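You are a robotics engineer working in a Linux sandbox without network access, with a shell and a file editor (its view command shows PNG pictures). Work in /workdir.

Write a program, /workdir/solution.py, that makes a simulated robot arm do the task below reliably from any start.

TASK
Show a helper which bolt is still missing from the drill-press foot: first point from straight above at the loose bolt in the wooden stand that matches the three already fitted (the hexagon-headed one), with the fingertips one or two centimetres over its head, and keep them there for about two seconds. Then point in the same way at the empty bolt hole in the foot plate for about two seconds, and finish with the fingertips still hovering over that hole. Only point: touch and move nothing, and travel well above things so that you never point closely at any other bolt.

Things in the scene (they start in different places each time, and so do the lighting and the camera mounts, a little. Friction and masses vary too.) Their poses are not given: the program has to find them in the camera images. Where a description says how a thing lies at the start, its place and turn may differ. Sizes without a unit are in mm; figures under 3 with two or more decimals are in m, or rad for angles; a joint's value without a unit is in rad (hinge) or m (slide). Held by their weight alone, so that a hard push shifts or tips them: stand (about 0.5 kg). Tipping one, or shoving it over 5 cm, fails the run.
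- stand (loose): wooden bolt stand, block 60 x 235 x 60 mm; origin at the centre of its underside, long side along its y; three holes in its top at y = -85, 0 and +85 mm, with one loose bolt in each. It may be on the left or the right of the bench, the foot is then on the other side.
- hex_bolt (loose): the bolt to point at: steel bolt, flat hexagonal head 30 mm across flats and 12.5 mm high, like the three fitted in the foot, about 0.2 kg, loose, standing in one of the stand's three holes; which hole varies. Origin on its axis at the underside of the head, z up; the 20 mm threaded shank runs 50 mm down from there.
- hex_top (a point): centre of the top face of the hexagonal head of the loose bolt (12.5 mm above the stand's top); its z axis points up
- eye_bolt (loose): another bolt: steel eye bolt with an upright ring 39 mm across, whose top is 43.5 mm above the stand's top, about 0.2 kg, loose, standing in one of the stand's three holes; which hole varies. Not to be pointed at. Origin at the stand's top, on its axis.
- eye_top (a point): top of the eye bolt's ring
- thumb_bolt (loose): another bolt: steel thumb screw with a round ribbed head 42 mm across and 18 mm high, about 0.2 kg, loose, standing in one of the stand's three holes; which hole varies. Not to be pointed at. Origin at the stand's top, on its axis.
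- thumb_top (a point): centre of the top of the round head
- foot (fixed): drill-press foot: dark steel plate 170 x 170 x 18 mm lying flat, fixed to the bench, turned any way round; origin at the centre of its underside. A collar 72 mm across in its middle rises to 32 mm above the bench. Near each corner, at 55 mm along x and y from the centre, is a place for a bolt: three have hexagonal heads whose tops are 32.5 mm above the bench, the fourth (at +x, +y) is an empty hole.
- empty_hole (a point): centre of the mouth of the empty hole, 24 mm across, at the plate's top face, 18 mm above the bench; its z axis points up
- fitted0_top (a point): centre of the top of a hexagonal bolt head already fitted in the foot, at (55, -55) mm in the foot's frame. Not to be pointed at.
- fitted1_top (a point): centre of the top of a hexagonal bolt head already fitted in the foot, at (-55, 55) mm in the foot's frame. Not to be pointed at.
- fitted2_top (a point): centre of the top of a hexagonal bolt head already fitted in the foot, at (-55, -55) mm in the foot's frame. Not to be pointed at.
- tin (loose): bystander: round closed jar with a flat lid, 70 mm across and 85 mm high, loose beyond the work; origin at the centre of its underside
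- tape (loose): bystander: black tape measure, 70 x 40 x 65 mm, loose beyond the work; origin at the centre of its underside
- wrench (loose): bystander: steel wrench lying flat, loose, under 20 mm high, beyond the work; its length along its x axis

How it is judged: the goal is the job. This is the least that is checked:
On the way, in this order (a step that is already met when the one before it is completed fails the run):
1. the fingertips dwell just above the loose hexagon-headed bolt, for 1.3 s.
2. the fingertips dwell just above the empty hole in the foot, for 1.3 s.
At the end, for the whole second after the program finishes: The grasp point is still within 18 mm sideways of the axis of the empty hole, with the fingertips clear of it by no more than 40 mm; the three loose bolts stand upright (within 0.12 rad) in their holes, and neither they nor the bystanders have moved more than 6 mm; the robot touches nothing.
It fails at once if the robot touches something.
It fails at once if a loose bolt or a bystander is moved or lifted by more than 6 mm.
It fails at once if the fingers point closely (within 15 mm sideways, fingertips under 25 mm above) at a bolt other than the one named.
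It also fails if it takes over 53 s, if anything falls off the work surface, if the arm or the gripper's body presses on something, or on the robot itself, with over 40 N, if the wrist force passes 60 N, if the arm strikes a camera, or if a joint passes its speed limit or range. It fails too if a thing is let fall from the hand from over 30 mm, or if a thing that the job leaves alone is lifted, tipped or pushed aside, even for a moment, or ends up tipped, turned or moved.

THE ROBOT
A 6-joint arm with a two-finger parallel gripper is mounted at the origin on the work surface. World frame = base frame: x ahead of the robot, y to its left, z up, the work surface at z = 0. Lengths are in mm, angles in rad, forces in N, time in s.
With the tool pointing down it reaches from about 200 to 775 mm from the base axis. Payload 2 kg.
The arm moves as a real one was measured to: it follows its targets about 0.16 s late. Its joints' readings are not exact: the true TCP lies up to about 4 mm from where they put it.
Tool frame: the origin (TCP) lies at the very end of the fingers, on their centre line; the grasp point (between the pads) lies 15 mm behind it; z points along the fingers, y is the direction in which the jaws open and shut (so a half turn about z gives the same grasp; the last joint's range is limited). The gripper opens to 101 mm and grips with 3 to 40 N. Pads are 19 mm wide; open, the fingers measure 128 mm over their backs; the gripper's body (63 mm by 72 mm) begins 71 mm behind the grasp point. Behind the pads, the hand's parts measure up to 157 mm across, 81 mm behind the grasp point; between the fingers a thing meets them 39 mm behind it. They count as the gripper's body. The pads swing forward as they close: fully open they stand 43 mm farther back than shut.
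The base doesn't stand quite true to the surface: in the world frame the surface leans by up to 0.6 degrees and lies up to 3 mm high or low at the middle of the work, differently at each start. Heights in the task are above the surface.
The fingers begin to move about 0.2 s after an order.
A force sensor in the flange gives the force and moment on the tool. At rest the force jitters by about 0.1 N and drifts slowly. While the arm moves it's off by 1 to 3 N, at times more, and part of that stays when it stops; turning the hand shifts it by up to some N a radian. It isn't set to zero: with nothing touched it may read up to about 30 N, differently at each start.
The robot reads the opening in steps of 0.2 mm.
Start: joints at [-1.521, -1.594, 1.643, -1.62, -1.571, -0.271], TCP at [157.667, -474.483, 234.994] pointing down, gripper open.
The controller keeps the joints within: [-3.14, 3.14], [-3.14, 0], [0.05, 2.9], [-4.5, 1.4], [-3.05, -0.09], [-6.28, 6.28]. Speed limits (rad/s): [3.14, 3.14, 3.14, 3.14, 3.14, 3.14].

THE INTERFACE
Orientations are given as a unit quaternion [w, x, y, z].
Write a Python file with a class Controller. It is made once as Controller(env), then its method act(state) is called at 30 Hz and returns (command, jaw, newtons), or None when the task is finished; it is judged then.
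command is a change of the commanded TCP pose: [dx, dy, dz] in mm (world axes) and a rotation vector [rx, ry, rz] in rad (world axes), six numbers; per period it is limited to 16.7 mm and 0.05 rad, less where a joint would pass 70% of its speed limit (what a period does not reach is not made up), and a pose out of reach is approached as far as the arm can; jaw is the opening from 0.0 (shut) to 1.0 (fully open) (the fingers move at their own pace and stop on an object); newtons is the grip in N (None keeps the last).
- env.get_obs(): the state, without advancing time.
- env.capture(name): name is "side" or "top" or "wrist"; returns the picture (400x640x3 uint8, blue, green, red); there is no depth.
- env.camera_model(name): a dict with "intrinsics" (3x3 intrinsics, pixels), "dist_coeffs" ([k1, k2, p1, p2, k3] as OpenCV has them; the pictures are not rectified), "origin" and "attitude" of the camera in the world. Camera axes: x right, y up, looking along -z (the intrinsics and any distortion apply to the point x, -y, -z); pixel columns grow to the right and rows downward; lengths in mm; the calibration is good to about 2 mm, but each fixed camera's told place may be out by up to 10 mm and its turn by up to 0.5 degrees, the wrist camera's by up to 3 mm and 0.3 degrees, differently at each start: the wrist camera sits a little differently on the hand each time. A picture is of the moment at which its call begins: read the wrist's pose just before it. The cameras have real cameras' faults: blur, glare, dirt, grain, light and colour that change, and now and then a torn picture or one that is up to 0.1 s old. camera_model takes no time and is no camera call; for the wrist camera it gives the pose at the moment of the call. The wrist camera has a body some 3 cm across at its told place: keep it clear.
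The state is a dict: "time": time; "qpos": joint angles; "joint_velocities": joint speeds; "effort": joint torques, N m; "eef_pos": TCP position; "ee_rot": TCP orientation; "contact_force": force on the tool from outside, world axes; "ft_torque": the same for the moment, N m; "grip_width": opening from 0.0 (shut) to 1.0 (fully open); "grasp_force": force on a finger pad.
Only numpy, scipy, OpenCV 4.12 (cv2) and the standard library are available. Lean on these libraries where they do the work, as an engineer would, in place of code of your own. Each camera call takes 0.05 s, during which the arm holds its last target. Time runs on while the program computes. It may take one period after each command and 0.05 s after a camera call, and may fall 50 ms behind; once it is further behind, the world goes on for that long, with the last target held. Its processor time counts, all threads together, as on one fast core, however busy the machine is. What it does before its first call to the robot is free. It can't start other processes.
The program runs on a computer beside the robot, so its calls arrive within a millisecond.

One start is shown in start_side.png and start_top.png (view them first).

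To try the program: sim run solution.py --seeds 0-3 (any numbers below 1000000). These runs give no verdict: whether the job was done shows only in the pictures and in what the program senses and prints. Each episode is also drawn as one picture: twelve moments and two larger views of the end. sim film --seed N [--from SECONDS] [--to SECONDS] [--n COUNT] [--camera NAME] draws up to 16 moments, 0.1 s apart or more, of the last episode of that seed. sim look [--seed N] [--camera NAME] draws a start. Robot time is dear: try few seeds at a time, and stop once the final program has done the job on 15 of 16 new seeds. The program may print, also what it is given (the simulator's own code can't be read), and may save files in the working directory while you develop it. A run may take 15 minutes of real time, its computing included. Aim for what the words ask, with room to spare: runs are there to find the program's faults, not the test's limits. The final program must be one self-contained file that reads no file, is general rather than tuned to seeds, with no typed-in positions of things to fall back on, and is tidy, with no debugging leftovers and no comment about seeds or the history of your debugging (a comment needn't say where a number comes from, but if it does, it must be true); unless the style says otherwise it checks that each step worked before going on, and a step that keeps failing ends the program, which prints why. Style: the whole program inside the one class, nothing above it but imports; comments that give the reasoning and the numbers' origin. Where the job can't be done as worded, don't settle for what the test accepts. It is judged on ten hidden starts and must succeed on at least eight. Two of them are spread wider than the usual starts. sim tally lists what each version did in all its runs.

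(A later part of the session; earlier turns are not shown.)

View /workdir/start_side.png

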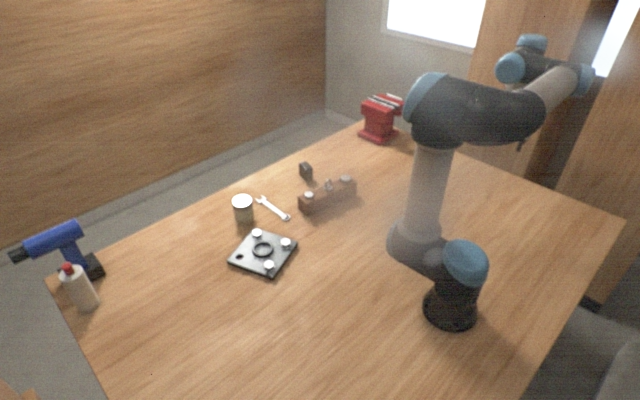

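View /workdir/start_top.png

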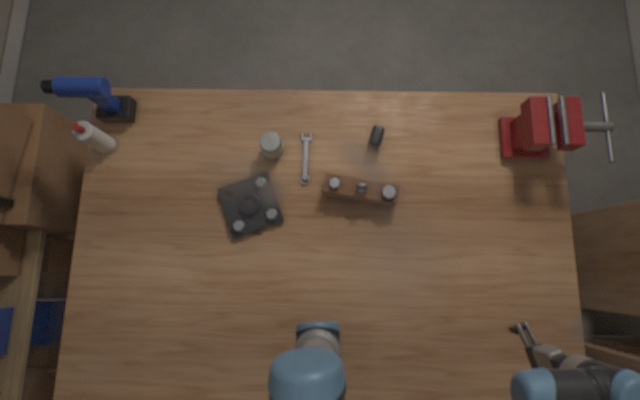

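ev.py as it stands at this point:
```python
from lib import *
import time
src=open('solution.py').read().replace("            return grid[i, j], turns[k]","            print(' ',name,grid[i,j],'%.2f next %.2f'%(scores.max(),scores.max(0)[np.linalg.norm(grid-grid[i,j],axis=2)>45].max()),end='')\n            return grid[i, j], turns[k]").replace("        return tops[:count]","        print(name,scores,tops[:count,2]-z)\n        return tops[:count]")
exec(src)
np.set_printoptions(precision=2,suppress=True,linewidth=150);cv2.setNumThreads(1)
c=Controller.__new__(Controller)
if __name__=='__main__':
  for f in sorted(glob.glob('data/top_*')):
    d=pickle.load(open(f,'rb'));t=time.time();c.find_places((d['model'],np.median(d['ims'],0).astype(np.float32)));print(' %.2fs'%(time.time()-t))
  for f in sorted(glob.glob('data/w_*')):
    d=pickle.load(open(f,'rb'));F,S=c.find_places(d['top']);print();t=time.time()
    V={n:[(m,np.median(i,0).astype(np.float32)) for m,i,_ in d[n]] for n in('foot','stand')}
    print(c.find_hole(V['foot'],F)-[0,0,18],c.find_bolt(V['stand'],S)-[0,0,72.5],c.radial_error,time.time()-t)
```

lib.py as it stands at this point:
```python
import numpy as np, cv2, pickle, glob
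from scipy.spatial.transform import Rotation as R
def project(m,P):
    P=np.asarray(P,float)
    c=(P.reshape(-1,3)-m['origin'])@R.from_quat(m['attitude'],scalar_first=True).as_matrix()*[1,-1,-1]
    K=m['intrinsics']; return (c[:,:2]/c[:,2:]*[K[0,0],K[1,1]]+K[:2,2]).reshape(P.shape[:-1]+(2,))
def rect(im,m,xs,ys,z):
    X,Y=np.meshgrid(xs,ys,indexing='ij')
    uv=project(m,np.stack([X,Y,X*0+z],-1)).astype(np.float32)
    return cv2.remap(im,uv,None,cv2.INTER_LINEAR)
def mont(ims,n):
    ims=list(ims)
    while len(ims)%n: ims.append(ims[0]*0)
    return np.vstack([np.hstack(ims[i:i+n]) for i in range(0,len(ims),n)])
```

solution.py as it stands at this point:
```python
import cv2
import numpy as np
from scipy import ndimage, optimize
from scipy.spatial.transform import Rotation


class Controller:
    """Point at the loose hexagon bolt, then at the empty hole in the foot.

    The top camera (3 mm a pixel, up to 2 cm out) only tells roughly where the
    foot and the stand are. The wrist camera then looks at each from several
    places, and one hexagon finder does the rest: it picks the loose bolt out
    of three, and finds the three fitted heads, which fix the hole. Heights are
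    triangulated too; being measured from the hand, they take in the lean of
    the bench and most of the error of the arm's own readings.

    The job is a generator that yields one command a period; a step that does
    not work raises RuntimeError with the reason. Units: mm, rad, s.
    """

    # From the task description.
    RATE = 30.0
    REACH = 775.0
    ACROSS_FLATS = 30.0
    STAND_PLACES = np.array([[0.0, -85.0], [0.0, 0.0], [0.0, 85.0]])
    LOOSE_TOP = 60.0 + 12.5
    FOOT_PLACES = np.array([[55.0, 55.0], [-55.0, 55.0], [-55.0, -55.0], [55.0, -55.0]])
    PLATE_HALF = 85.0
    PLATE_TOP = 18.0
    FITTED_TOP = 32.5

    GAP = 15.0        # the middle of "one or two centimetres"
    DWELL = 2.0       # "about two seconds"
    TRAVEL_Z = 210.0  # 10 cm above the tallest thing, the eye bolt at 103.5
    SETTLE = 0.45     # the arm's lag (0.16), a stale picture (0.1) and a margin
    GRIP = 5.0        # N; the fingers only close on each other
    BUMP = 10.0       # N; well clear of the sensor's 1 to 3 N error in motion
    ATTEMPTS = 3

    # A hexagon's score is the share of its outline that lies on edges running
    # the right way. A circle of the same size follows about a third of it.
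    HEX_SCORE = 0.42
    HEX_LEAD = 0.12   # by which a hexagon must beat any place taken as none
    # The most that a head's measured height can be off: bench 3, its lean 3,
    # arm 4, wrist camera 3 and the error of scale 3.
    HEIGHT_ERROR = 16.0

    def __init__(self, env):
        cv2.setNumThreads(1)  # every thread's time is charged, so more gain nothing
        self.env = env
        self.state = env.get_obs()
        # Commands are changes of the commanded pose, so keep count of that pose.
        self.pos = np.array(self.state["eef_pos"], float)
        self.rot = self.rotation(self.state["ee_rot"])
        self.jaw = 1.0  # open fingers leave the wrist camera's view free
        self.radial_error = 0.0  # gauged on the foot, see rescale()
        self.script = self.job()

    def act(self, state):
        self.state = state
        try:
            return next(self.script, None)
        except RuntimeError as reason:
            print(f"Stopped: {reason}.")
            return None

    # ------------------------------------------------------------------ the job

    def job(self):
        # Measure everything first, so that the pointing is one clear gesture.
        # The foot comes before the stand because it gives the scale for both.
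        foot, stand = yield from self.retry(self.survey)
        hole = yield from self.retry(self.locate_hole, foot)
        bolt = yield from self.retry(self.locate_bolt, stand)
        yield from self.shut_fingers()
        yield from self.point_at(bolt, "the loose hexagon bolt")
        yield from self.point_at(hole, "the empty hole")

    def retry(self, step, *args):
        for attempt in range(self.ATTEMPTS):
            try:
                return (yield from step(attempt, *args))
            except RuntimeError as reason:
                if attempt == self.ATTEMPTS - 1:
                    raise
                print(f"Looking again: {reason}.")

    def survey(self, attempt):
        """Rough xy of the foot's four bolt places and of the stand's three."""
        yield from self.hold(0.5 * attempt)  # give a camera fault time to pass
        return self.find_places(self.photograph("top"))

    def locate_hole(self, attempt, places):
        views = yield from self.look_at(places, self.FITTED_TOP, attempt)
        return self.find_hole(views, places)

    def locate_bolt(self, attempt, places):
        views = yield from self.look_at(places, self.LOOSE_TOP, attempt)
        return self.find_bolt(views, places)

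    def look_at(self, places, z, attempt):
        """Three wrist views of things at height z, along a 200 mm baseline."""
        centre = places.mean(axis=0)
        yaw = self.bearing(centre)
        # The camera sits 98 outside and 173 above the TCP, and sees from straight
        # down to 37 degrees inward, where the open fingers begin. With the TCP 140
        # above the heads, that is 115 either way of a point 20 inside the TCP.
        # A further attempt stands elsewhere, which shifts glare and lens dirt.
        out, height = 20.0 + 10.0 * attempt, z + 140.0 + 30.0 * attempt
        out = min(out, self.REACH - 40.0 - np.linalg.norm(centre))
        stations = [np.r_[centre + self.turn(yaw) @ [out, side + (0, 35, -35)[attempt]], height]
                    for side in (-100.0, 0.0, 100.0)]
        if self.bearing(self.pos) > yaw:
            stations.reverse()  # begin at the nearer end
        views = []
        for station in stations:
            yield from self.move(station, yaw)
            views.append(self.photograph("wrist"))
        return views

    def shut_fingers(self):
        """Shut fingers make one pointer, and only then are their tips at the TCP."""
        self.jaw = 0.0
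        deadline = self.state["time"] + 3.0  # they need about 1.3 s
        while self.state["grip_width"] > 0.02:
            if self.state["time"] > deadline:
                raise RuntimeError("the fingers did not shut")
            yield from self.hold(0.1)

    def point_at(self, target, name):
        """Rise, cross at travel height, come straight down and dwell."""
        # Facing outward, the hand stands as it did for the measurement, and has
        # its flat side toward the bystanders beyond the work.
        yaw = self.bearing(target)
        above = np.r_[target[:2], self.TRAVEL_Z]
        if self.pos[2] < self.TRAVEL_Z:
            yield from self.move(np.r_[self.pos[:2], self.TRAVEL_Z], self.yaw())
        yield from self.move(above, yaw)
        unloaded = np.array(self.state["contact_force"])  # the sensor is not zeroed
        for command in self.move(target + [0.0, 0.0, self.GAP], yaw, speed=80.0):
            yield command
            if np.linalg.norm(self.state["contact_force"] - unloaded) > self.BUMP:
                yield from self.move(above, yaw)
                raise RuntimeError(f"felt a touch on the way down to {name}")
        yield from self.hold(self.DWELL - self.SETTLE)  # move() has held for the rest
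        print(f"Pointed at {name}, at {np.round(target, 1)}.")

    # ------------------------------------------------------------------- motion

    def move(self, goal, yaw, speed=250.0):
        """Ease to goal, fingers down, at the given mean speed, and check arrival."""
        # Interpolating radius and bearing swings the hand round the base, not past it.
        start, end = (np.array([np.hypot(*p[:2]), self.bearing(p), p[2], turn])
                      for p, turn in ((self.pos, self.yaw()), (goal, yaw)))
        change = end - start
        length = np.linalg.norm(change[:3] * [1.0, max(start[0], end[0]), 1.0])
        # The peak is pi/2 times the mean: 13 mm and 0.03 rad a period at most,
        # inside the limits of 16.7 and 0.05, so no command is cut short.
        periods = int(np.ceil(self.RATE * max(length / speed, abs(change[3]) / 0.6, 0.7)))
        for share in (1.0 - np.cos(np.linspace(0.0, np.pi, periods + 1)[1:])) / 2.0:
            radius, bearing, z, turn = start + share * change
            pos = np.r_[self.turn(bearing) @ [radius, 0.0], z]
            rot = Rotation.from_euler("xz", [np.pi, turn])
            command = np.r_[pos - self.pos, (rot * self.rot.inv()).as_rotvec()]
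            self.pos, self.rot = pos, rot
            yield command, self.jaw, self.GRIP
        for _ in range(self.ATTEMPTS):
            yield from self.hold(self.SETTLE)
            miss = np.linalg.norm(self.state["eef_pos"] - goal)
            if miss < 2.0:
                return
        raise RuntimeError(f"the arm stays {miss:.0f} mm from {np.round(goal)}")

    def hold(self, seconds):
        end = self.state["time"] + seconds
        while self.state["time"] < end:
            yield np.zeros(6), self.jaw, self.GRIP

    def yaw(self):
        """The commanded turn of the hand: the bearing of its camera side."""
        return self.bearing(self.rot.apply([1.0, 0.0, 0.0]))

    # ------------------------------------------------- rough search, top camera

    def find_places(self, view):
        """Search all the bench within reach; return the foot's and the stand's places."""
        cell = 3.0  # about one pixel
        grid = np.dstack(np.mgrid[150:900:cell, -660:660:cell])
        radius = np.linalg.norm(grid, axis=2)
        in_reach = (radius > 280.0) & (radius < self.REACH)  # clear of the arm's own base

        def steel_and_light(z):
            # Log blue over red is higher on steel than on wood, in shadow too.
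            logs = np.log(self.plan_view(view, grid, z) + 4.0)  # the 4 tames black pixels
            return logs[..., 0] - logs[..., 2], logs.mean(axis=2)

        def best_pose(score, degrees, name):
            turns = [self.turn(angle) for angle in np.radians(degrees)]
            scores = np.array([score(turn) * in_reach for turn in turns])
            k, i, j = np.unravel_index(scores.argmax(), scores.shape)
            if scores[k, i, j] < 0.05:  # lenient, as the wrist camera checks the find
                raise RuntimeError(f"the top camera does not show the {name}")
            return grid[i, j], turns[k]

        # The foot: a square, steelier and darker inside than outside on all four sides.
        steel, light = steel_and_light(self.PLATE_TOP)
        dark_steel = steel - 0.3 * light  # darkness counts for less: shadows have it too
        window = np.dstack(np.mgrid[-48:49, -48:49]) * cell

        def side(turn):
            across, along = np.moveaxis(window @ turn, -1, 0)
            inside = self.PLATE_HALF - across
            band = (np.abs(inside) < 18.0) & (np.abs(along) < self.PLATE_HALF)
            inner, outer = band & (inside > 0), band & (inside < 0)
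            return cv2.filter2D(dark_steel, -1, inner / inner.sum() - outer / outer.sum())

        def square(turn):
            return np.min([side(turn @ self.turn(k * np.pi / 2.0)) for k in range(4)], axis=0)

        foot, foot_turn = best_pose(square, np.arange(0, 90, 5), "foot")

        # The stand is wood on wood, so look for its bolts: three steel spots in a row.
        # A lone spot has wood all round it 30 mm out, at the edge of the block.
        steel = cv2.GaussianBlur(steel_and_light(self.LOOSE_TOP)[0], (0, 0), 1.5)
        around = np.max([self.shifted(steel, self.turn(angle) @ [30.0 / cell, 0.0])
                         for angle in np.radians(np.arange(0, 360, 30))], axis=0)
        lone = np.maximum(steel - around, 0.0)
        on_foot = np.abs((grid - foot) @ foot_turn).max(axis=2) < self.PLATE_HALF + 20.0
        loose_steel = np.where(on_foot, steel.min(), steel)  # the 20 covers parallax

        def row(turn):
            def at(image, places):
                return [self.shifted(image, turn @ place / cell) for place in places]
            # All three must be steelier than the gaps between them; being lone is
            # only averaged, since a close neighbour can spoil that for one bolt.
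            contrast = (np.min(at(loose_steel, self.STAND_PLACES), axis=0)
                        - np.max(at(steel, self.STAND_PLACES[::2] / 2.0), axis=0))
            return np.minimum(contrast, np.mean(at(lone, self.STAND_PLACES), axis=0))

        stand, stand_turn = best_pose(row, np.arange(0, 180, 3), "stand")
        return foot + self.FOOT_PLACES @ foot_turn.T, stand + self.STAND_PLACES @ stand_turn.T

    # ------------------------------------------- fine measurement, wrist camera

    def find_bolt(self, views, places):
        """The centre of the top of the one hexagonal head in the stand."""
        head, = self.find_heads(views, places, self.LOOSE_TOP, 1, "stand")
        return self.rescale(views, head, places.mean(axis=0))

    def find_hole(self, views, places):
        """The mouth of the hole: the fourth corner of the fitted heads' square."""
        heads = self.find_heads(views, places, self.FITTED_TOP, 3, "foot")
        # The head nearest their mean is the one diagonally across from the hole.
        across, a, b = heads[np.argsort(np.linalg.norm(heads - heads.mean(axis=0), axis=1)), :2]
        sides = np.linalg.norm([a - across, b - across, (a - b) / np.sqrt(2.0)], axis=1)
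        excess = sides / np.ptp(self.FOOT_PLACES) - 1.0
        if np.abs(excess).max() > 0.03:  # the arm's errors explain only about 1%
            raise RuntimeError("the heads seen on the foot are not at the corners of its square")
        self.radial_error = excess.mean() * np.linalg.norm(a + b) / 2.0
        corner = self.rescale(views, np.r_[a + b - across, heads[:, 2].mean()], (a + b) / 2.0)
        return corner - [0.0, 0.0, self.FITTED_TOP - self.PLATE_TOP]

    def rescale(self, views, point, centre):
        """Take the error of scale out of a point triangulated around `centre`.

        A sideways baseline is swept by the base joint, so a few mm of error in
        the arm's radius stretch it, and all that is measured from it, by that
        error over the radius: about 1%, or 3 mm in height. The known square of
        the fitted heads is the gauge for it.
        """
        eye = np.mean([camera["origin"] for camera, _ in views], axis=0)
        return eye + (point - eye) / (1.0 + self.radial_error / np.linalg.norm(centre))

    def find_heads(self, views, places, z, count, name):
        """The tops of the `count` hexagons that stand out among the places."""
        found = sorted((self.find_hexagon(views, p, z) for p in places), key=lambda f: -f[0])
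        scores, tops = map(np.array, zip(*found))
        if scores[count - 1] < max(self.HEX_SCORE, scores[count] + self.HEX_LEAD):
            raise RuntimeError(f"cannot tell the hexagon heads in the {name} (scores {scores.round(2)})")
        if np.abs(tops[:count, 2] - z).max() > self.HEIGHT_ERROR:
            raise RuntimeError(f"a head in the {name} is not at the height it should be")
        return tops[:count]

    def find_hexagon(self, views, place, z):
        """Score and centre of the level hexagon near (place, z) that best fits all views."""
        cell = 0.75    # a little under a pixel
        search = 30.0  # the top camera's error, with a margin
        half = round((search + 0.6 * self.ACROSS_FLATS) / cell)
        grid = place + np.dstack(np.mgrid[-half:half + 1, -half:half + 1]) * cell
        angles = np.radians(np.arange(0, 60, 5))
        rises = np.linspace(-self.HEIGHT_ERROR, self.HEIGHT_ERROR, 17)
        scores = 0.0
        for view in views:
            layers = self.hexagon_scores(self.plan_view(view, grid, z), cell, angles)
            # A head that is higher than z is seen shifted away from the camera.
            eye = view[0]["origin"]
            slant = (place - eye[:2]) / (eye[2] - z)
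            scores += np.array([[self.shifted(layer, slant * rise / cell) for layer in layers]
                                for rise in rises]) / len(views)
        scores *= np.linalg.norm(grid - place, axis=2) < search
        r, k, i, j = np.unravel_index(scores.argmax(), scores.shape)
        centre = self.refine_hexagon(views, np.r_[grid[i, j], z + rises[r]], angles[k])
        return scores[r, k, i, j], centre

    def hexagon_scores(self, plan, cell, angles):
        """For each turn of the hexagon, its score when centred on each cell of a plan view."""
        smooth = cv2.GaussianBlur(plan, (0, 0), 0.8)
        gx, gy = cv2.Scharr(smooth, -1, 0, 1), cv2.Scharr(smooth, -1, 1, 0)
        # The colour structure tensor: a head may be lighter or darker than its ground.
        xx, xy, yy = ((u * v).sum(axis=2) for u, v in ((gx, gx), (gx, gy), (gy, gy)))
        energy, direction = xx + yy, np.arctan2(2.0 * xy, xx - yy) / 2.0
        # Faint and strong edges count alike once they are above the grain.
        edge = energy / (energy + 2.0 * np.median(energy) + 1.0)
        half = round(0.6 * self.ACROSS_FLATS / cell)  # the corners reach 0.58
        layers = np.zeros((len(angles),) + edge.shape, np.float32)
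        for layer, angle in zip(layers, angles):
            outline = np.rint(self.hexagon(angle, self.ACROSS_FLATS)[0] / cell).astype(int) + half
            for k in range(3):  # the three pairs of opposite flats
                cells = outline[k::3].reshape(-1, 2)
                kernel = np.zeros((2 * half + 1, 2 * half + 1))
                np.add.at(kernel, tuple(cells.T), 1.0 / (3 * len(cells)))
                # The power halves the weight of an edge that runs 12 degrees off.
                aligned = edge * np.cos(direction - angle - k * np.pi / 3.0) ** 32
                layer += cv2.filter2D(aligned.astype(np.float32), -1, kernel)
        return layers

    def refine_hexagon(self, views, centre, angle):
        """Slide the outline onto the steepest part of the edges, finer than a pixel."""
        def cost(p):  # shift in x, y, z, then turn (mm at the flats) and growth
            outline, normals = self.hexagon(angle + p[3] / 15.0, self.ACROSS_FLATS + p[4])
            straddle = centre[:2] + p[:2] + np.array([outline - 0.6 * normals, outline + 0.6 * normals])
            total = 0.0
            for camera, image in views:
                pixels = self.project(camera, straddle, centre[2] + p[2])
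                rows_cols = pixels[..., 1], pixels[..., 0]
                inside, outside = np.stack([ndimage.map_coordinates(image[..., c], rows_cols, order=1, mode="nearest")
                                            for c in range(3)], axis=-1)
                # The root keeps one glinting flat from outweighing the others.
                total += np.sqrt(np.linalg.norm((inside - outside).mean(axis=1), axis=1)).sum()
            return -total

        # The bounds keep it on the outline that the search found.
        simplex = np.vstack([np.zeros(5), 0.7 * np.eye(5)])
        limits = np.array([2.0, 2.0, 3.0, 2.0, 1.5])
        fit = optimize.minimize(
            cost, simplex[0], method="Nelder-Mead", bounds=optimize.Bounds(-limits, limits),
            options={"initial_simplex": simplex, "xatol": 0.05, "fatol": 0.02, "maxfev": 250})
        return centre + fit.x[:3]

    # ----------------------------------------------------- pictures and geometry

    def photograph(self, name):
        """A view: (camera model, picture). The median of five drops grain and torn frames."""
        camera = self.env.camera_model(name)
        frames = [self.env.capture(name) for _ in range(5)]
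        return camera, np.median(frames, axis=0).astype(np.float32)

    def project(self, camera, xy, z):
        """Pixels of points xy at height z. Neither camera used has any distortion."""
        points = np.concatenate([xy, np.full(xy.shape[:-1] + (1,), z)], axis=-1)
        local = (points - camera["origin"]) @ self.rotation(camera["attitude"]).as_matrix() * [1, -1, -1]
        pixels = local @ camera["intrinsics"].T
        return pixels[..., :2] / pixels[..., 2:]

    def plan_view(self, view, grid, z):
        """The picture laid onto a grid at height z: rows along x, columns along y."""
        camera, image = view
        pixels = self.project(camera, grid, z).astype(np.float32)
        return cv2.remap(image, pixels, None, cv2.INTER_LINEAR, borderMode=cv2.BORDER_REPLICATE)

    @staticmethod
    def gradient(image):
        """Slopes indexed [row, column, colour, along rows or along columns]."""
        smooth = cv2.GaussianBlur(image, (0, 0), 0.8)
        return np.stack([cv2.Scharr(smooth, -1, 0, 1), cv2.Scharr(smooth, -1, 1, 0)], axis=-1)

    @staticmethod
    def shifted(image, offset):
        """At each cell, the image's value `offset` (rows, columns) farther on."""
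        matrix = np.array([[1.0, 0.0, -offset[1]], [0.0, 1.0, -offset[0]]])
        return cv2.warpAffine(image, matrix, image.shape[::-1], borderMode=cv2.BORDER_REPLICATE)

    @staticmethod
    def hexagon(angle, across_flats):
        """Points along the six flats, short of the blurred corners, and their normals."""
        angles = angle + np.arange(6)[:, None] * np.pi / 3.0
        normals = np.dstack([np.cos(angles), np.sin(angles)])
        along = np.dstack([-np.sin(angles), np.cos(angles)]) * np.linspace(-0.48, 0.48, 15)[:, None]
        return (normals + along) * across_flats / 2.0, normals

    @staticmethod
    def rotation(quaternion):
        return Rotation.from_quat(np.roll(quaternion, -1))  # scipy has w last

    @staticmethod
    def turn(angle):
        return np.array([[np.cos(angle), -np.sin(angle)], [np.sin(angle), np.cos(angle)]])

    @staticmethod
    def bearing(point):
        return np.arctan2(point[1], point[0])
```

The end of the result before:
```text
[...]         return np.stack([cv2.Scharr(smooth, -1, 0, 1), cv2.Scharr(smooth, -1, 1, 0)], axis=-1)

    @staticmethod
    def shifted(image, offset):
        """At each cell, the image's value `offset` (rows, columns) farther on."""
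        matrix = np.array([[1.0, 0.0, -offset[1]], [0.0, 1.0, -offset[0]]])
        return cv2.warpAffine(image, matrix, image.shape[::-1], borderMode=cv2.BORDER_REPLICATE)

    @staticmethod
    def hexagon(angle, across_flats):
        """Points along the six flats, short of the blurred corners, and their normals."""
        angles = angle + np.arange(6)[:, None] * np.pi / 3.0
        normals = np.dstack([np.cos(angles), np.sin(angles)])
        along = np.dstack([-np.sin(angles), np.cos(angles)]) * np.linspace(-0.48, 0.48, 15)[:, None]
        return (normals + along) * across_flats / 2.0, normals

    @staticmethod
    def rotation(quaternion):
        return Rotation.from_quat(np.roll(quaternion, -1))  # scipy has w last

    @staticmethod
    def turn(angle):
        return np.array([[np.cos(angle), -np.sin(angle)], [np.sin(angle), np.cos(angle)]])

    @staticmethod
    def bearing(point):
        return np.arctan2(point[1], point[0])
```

```bash
cd /workdir; python3 - <<'E'
s=open('solution.py').read()
def rep(a,b):
    global s
    assert s.count(a)==1,(a,s.count(a)); s=s.replace(a,b)
def between(a,b,new):
    global s
    i=s.index(a);j=s.index(b,i);s=s[:i]+new+s[j:]
between("    def gradient(image):","    def shifted(","")
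between('        deadline = self.state','    def point_at','''        for _ in range(12):  # 3 s in all; they need about 1.3
            yield from self.hold(0.25)
            if self.state["grip_width"] < 0.02:
                return
        raise RuntimeError("the fingers did not shut")

''')
between('        """Pixels of points xy','    def plan_view','''        """Pixels of the points xy (any array of pairs) at height z."""
        points = np.insert(xy.reshape(-1, 2), 2, z, axis=1) - camera["origin"]
        # OpenCV's camera axes are the given ones, half turned about x.
        axes = self.rotation(camera["attitude"]).as_matrix() * [1.0, -1.0, -1.0]
        pixels, _ = cv2.projectPoints(points @ axes, np.zeros(3), np.zeros(3),
                                      camera["intrinsics"], camera["dist_coeffs"])
        return pixels.reshape(xy.shape)

''')
between("            straddle = centre","                # The root keeps","""            straddle = centre[:2] + p[:2] + np.array([outline + d * normals for d in (-0.6, 0.6)])
            total = 0.0
            for camera, image in views:
                cols, rows = np.moveaxis(self.project(camera, straddle, centre[2] + p[2]), -1, 0)
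                inside, outside = np.stack(
                    [ndimage.map_coordinates(image[..., c], (rows, cols), order=1, mode="nearest")
                     for c in range(3)], axis=-1)
""")
rep('''print(f"Pointed at {name}, at {np.round(target, 1)}.")''','''print(f"{self.state['time']:.1f} s: pointed at {name}, at {np.round(target, 1)}.")''')
open('solution.py','w').write(s)
E
python3 ev.py | tail -9
cat solution.py > forced.py; cat >> forced.py <<'E'


Base = Controller
class Controller(Base):
    seen = ()
    def find_heads(s, views, places, z, count, name):
        r = super().find_heads(views, places, z, count, name); print(name, r.mean(0).round(1))
        s.seen += (name,)
        if s.seen.count(name) < (3 if name == 'stand' else 2): raise RuntimeError('forced')
        return r
E
sim run forced.py --seeds 21
```

```text
[ 544.32 -181.99   -1.32] [568.36 151.39   0.31] 4.633542640947805 2.8457369804382324
  foot [561. 114.] 0.32 next 0.06  stand [ 546. -171.] 0.40 next 0.06
foot [0.83 0.81 0.81 0.25] [-2.96 -2.23 -3.79]
stand [0.86 0.33 0.22] [-3.62]
[580.68  44.38  -1.96] [ 582.88 -243.91   -2.78] 1.7405969074043506 2.752824544906616
  foot [ 570. -156.] 0.44 next 0.08  stand [420. 345.] 0.41 next 0.07
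foot [0.89 0.85 0.84 0.2 ] [-2.25 -1.61 -1.58]
stand [0.86 0.3  0.25] [-2.02]
[ 650.07 -154.11    0.29] [419.87 349.98  -0.2 ] 3.6511673808246883 2.6461198329925537
seed 21: ran (45.33 s, 6.53 s of it while the program computed)
  peaks (forces smoothed over 0.04 s; joint_speed as a share of its limit): {'wrist_N': 1.1, 'joint_speed': 0.2}
  printed:
    foot [ 575.3 -170.4   32.7]
    Looking again: forced.
    foot [ 575.5 -170.6   32.5]
    stand [662.7 218.7  69.4]
    Looking again: forced.
    stand [662.8 218.2  69.7]
    Looking again: forced.
    stand [662.5 218.3  68.5]
    36.0 s: pointed at the loose hexagon bolt, at [663.2 217.9  71.3].
    44.0 s: pointed at the empty hole, at [ 569.2 -274.4   20.6].
seed 21 drawn, picture: /workdir/pics/film_25_21.png
1 run
```

```bash
cd /workdir; sim run solution.py --seeds 1000-1007 | tee runA.txt
cat > sheet.py <<'E'
import re,subprocess,sys
from lib import *
txt=open(sys.argv[1]).read();o=[]
for seed,t1,t2 in re.findall(r'seed (\d+): ran.*?([\d.]+) s: pointed at the loose.*?([\d.]+) s: pointed at the empty',txt,re.S):
    out=subprocess.run(f'sim film --seed {seed} --from {float(t1)-1:.1f} --to {t2} --n 2 --camera wrist',shell=True,capture_output=True,text=True)
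    im=cv2.imread(re.search(r'/workdir\S+png',out.stdout).group());im=cv2.resize(im,(900,round(900*im.shape[0]/im.shape[1])))
    im=(255*(im/255)**.6).astype(np.uint8);cv2.putText(im,seed,(5,45),0,.7,(0,255,0),2);o.append(im)
cv2.imwrite('m.png',mont(o,2))
E
python3 sheet.py runA.txt
```

View /workdir/m.png

```text
seed 1000: ran (32.6 s, 2.92 s of it while the program computed)
  peaks (forces smoothed over 0.04 s; joint_speed as a share of its limit): {'wrist_N': 1.39, 'joint_speed': 0.2}
  printed:
    23.1 s: pointed at the loose hexagon bolt, at [ 652.9 -134.    70.4].
    31.3 s: pointed at the empty hole, at [503.9 372.9  13.1].
seed 1001: ran (28.48 s, 3.0 s of it while the program computed)
  peaks (forces smoothed over 0.04 s; joint_speed as a share of its limit): {'wrist_N': 1.44, 'joint_speed': 0.22}
  printed:
    19.2 s: pointed at the loose hexagon bolt, at [572.1 166.4  70.7].
    27.2 s: pointed at the empty hole, at [ 479.2 -302.8   15.3].
seed 1002: ran (31.9 s, 2.98 s of it while the program computed)
  peaks (forces smoothed over 0.04 s; joint_speed as a share of its limit): {'wrist_N': 1.07, 'joint_speed': 0.2}
  printed:
    22.4 s: pointed at the loose hexagon bolt, at [ 499.5 -323.    75.5].
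    30.6 s: pointed at the empty hole, at [523.2 207.3  19.3].
seed 1003: ran (28.42 s, 3.13 s of it while the program computed)
  peaks (forces smoothed over 0.04 s; joint_speed as a share of its limit): {'wrist_N': 1.09, 'joint_speed': 0.21}
  printed:
    19.6 s: pointed at the loose hexagon bolt, at [456.6 231.4  73.7].
    27.1 s: pointed at the empty hole, at [623.9 -79.2  16.5].
seed 1004: ran (27.64 s, 3.06 s of it while the program computed)
  peaks (forces smoothed over 0.04 s; joint_speed as a share of its limit): {'wrist_N': 1.06, 'joint_speed': 0.21}
  printed:
    19.3 s: pointed at the loose hexagon bolt, at [569.7 199.2  74.7].
    26.3 s: pointed at the empty hole, at [587.6 -87.   19. ].
seed 1005: ran (28.32 s, 3.17 s of it while the program computed)
  peaks (forces smoothed over 0.04 s; joint_speed as a share of its limit): {'wrist_N': 1.36, 'joint_speed': 0.23}
  printed:
    19.4 s: pointed at the loose hexagon bolt, at [559.9 230.7  71.6].
    27.0 s: pointed at the empty hole, at [ 534.1 -147.1   16.2].
seed 1006: ran (32.9 s, 3.08 s of it while the program computed)
  peaks (forces smoothed over 0.04 s; joint_speed as a share of its limit): {'wrist_N': 1.14, 'joint_speed': 0.24}
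  printed:
    22.8 s: pointed at the loose hexagon bolt, at [ 458.6 -382.    66.9].
    31.6 s: pointed at the empty hole, at [492.4 270.   16.3].
seed 1007: ran (32.07 s, 3.02 s of it while the program computed)
  peaks (forces smoothed over 0.04 s; joint_speed as a share of its limit): {'wrist_N': 1.08, 'joint_speed': 0.22}
  printed:
    22.5 s: pointed at the loose hexagon bolt, at [ 591. -233.   70.].
    30.8 s: pointed at the empty hole, at [484.9 263.1  13.5].
seed 1000 drawn, picture: /workdir/pics/film_33_1000.png
seed 1001 drawn, picture: /workdir/pics/film_33_1001.png
seed 1002 drawn, picture: /workdir/pics/film_33_1002.png
seed 1003 drawn, picture: /workdir/pics/film_33_1003.png
seed 1004 drawn, picture: /workdir/pics/film_33_1004.png
seed 1005 drawn, picture: /workdir/pics/film_33_1005.png
seed 1006 drawn, picture: /workdir/pics/film_33_1006.png
seed 1007 drawn, picture: /workdir/pics/film_33_1007.png
8 run
```

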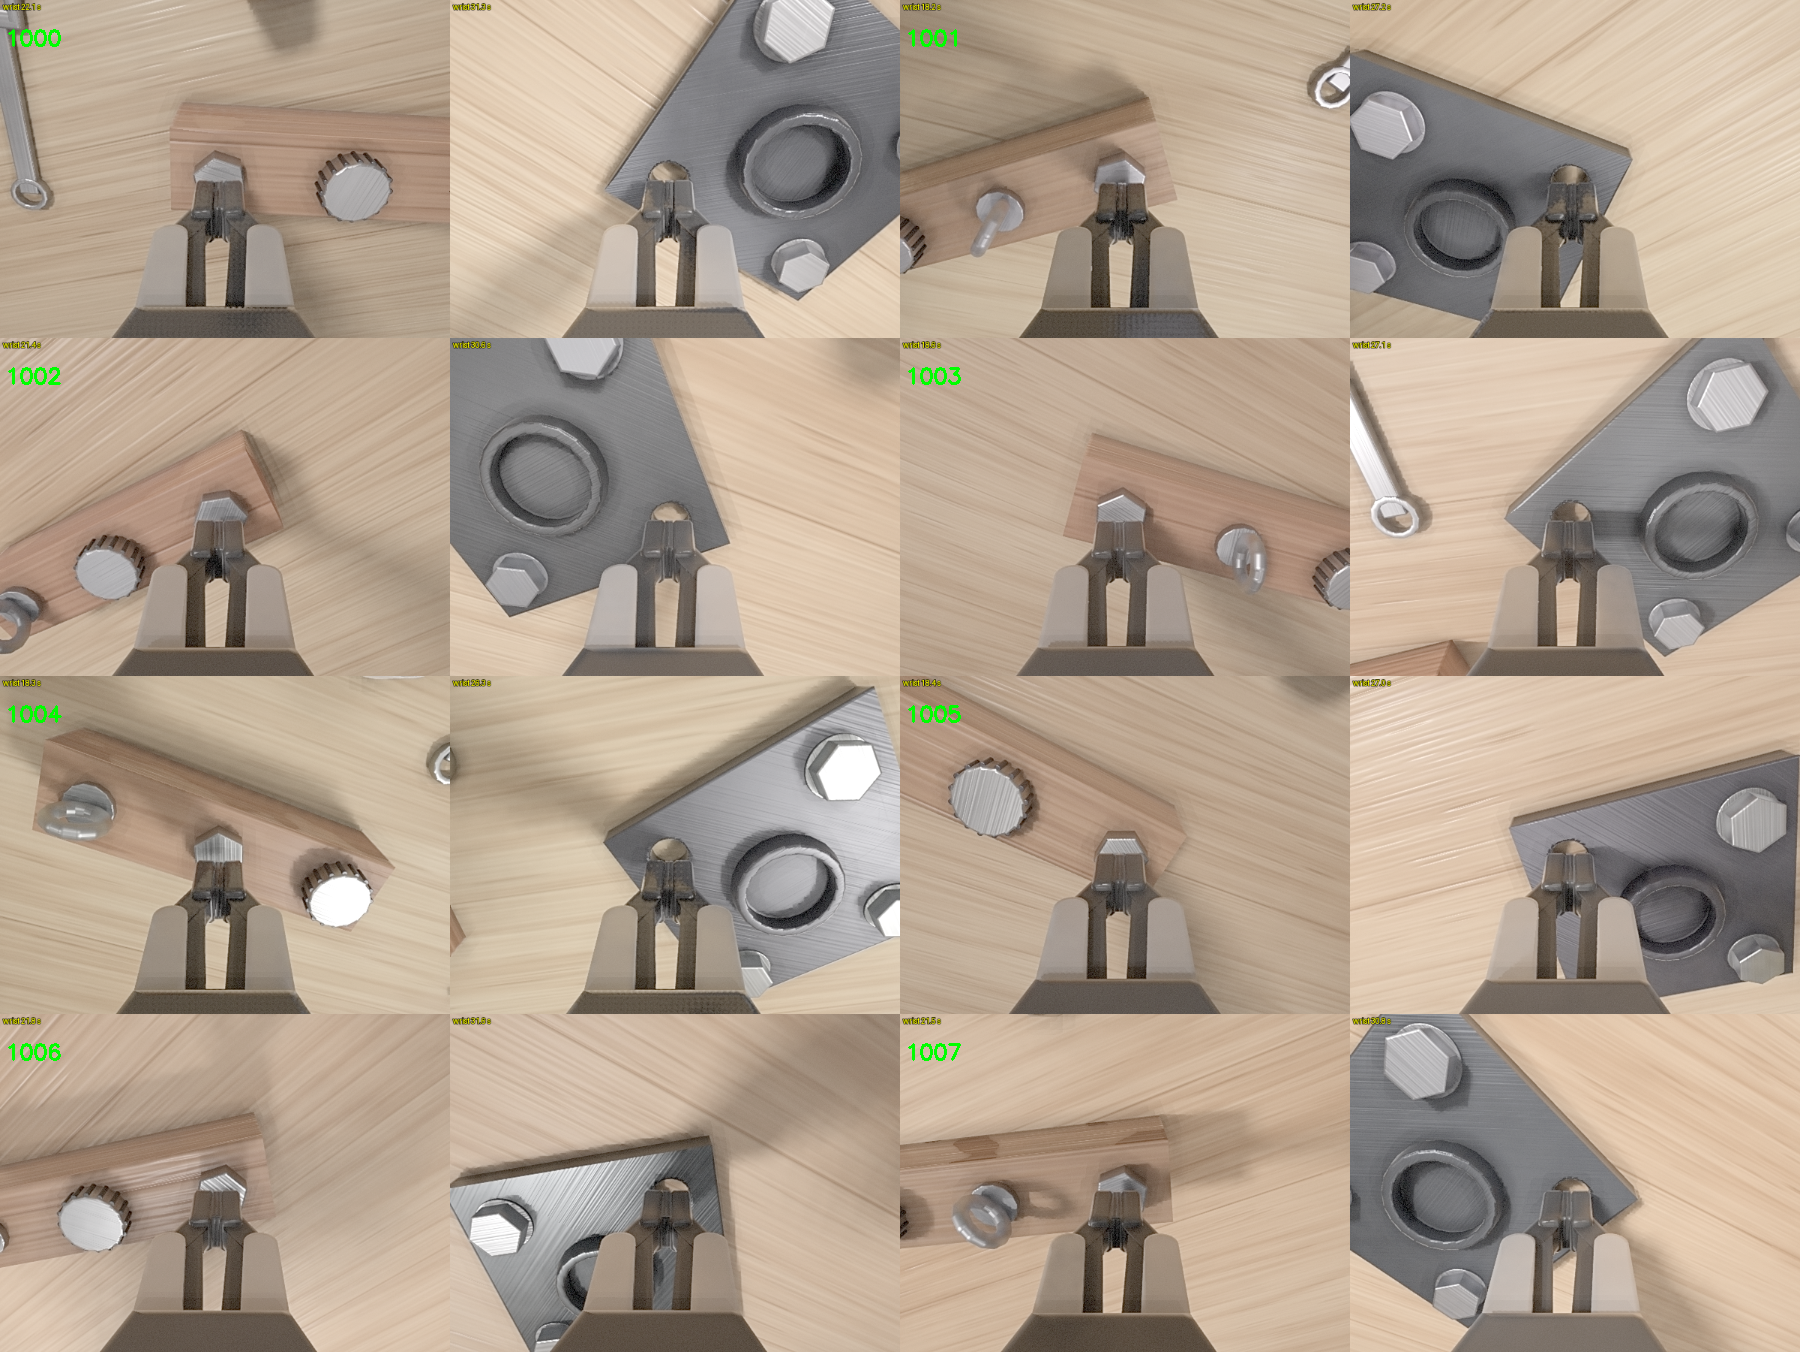

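```bash
cd /workdir; sim run solution.py --seeds 1008-1015 | tee runB.txt | grep -v -e drawn -e printed; python3 sheet.py runB.txt; sim tally
```

View /workdir/m.png

```text
seed 1008: ran (32.67 s, 3.09 s of it while the program computed)
  peaks (forces smoothed over 0.04 s; joint_speed as a share of its limit): {'wrist_N': 1.28, 'joint_speed': 0.24}
    23.4 s: pointed at the loose hexagon bolt, at [ 454.4 -216.3   74.6].
    31.4 s: pointed at the empty hole, at [395.2 280.5  24.5].
seed 1009: ran (28.33 s, 3.18 s of it while the program computed)
  peaks (forces smoothed over 0.04 s; joint_speed as a share of its limit): {'wrist_N': 1.08, 'joint_speed': 0.21}
    19.8 s: pointed at the loose hexagon bolt, at [531.8 283.7  73.5].
    27.0 s: pointed at the empty hole, at [633.6 -27.9  16.9].
seed 1010: ran (33.12 s, 3.04 s of it while the program computed)
  peaks (forces smoothed over 0.04 s; joint_speed as a share of its limit): {'wrist_N': 1.08, 'joint_speed': 0.2}
    22.9 s: pointed at the loose hexagon bolt, at [ 643.3 -309.3   71.1].
    31.8 s: pointed at the empty hole, at [558.9 381.2  17.3].
seed 1011: ran (30.44 s, 3.09 s of it while the program computed)
  peaks (forces smoothed over 0.04 s; joint_speed as a share of its limit): {'wrist_N': 1.08, 'joint_speed': 0.21}
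    21.6 s: pointed at the loose hexagon bolt, at [ 531.2 -196.9   72.1].
    29.1 s: pointed at the empty hole, at [453.2 159.5  19.1].
seed 1012: ran (28.54 s, 3.09 s of it while the program computed)
  peaks (forces smoothed over 0.04 s; joint_speed as a share of its limit): {'wrist_N': 1.09, 'joint_speed': 0.21}
    19.5 s: pointed at the loose hexagon bolt, at [460.6 248.9  72.8].
    27.2 s: pointed at the empty hole, at [ 577.1 -163.4   20.8].
seed 1013: ran (27.74 s, 3.09 s of it while the program computed)
  peaks (forces smoothed over 0.04 s; joint_speed as a share of its limit): {'wrist_N': 1.12, 'joint_speed': 0.26}
    19.0 s: pointed at the loose hexagon bolt, at [622.9 230.3  70.3].
    26.4 s: pointed at the empty hole, at [510.6 -73.   15.7].
seed 1014: ran (30.9 s, 3.02 s of it while the program computed)
  peaks (forces smoothed over 0.04 s; joint_speed as a share of its limit): {'wrist_N': 1.34, 'joint_speed': 0.2}
    22.0 s: pointed at the loose hexagon bolt, at [ 634.8 -127.4   71.3].
    29.6 s: pointed at the empty hole, at [568.8 281.6  16.4].
seed 1015: ran (33.5 s, 3.08 s of it while the program computed)
  peaks (forces smoothed over 0.04 s; joint_speed as a share of its limit): {'wrist_N': 1.43, 'joint_speed': 0.2}
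    23.6 s: pointed at the loose hexagon bolt, at [ 570.7 -263.4   72.1].
    32.2 s: pointed at the empty hole, at [511.5 380.9  20.5].
8 run
version 1, probe0.py: 1 runs, on seeds 1; peak wrist force 0 N, highest fall 0 mm, largest shift of a thing to be left alone 0 mm
version 2, probe1.py: 12 runs, on seeds 0-11; peak wrist force 0 N, highest fall 0 mm, largest shift of a thing to be left alone 0 mm
version 3, probe2.py: 4 runs, on seeds 2-3,8,11; peak wrist force 1 N, highest fall 0 mm, largest shift of a thing to be left alone 0 mm
version 4, probe3.py: 3 runs, on seeds 2-3,11; peak wrist force 2 N, highest fall 0 mm, largest shift of a thing to be left alone 0 mm
version 5, logged.py: 4 runs, on seeds 20-23; peak wrist force 1 N, highest fall 0 mm, largest shift of a thing to be left alone 0 mm
version 6, forced.py: 1 runs, on seeds 21; peak wrist force 1 N, highest fall 0 mm, largest shift of a thing to be left alone 0 mm
version 7, solution.py as it stands: 16 runs, on seeds 1000-1015; peak wrist force 1 N, highest fall 0 mm, largest shift of a thing to be left alone 0 mm
```

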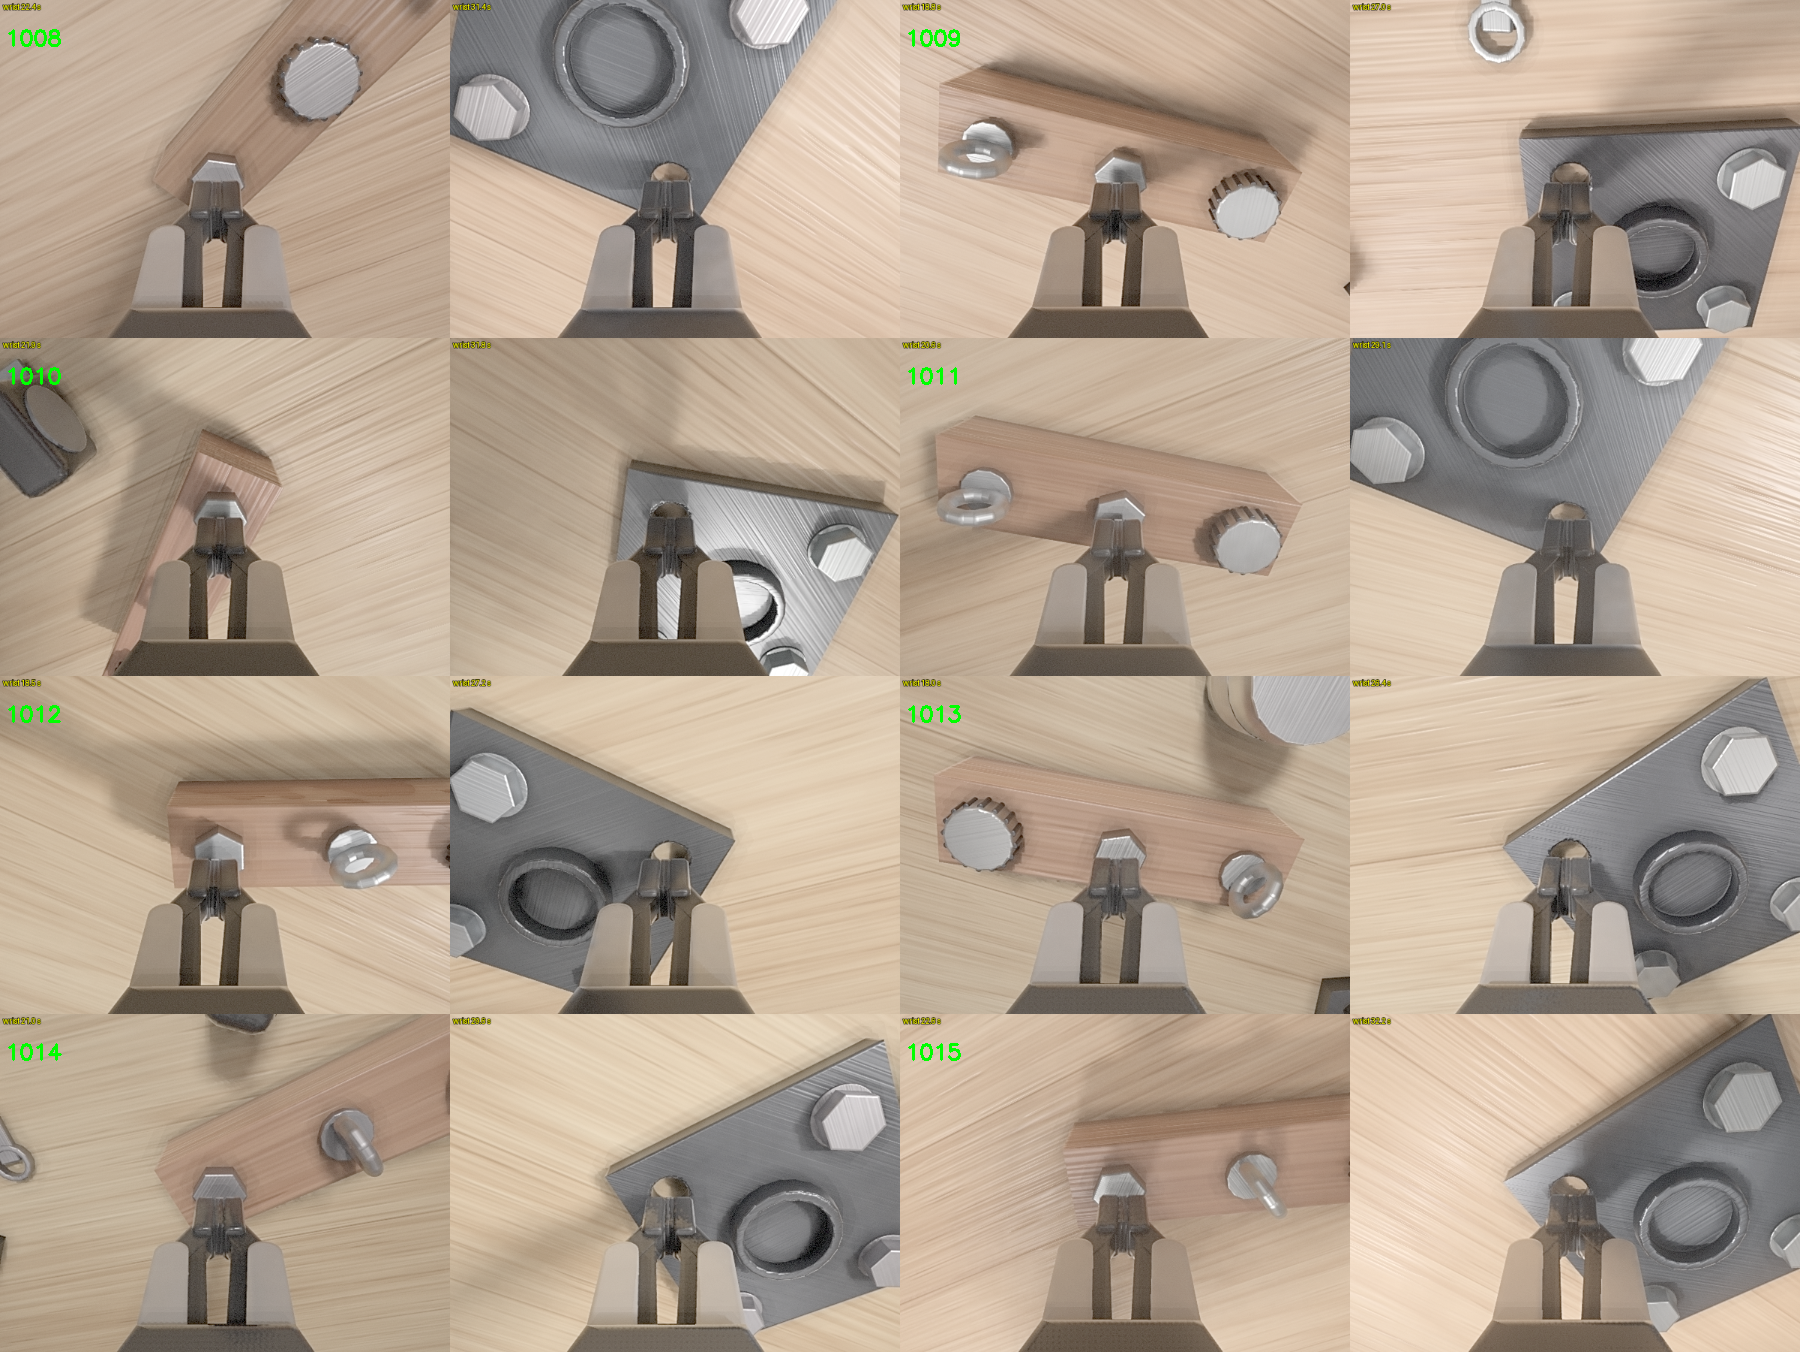

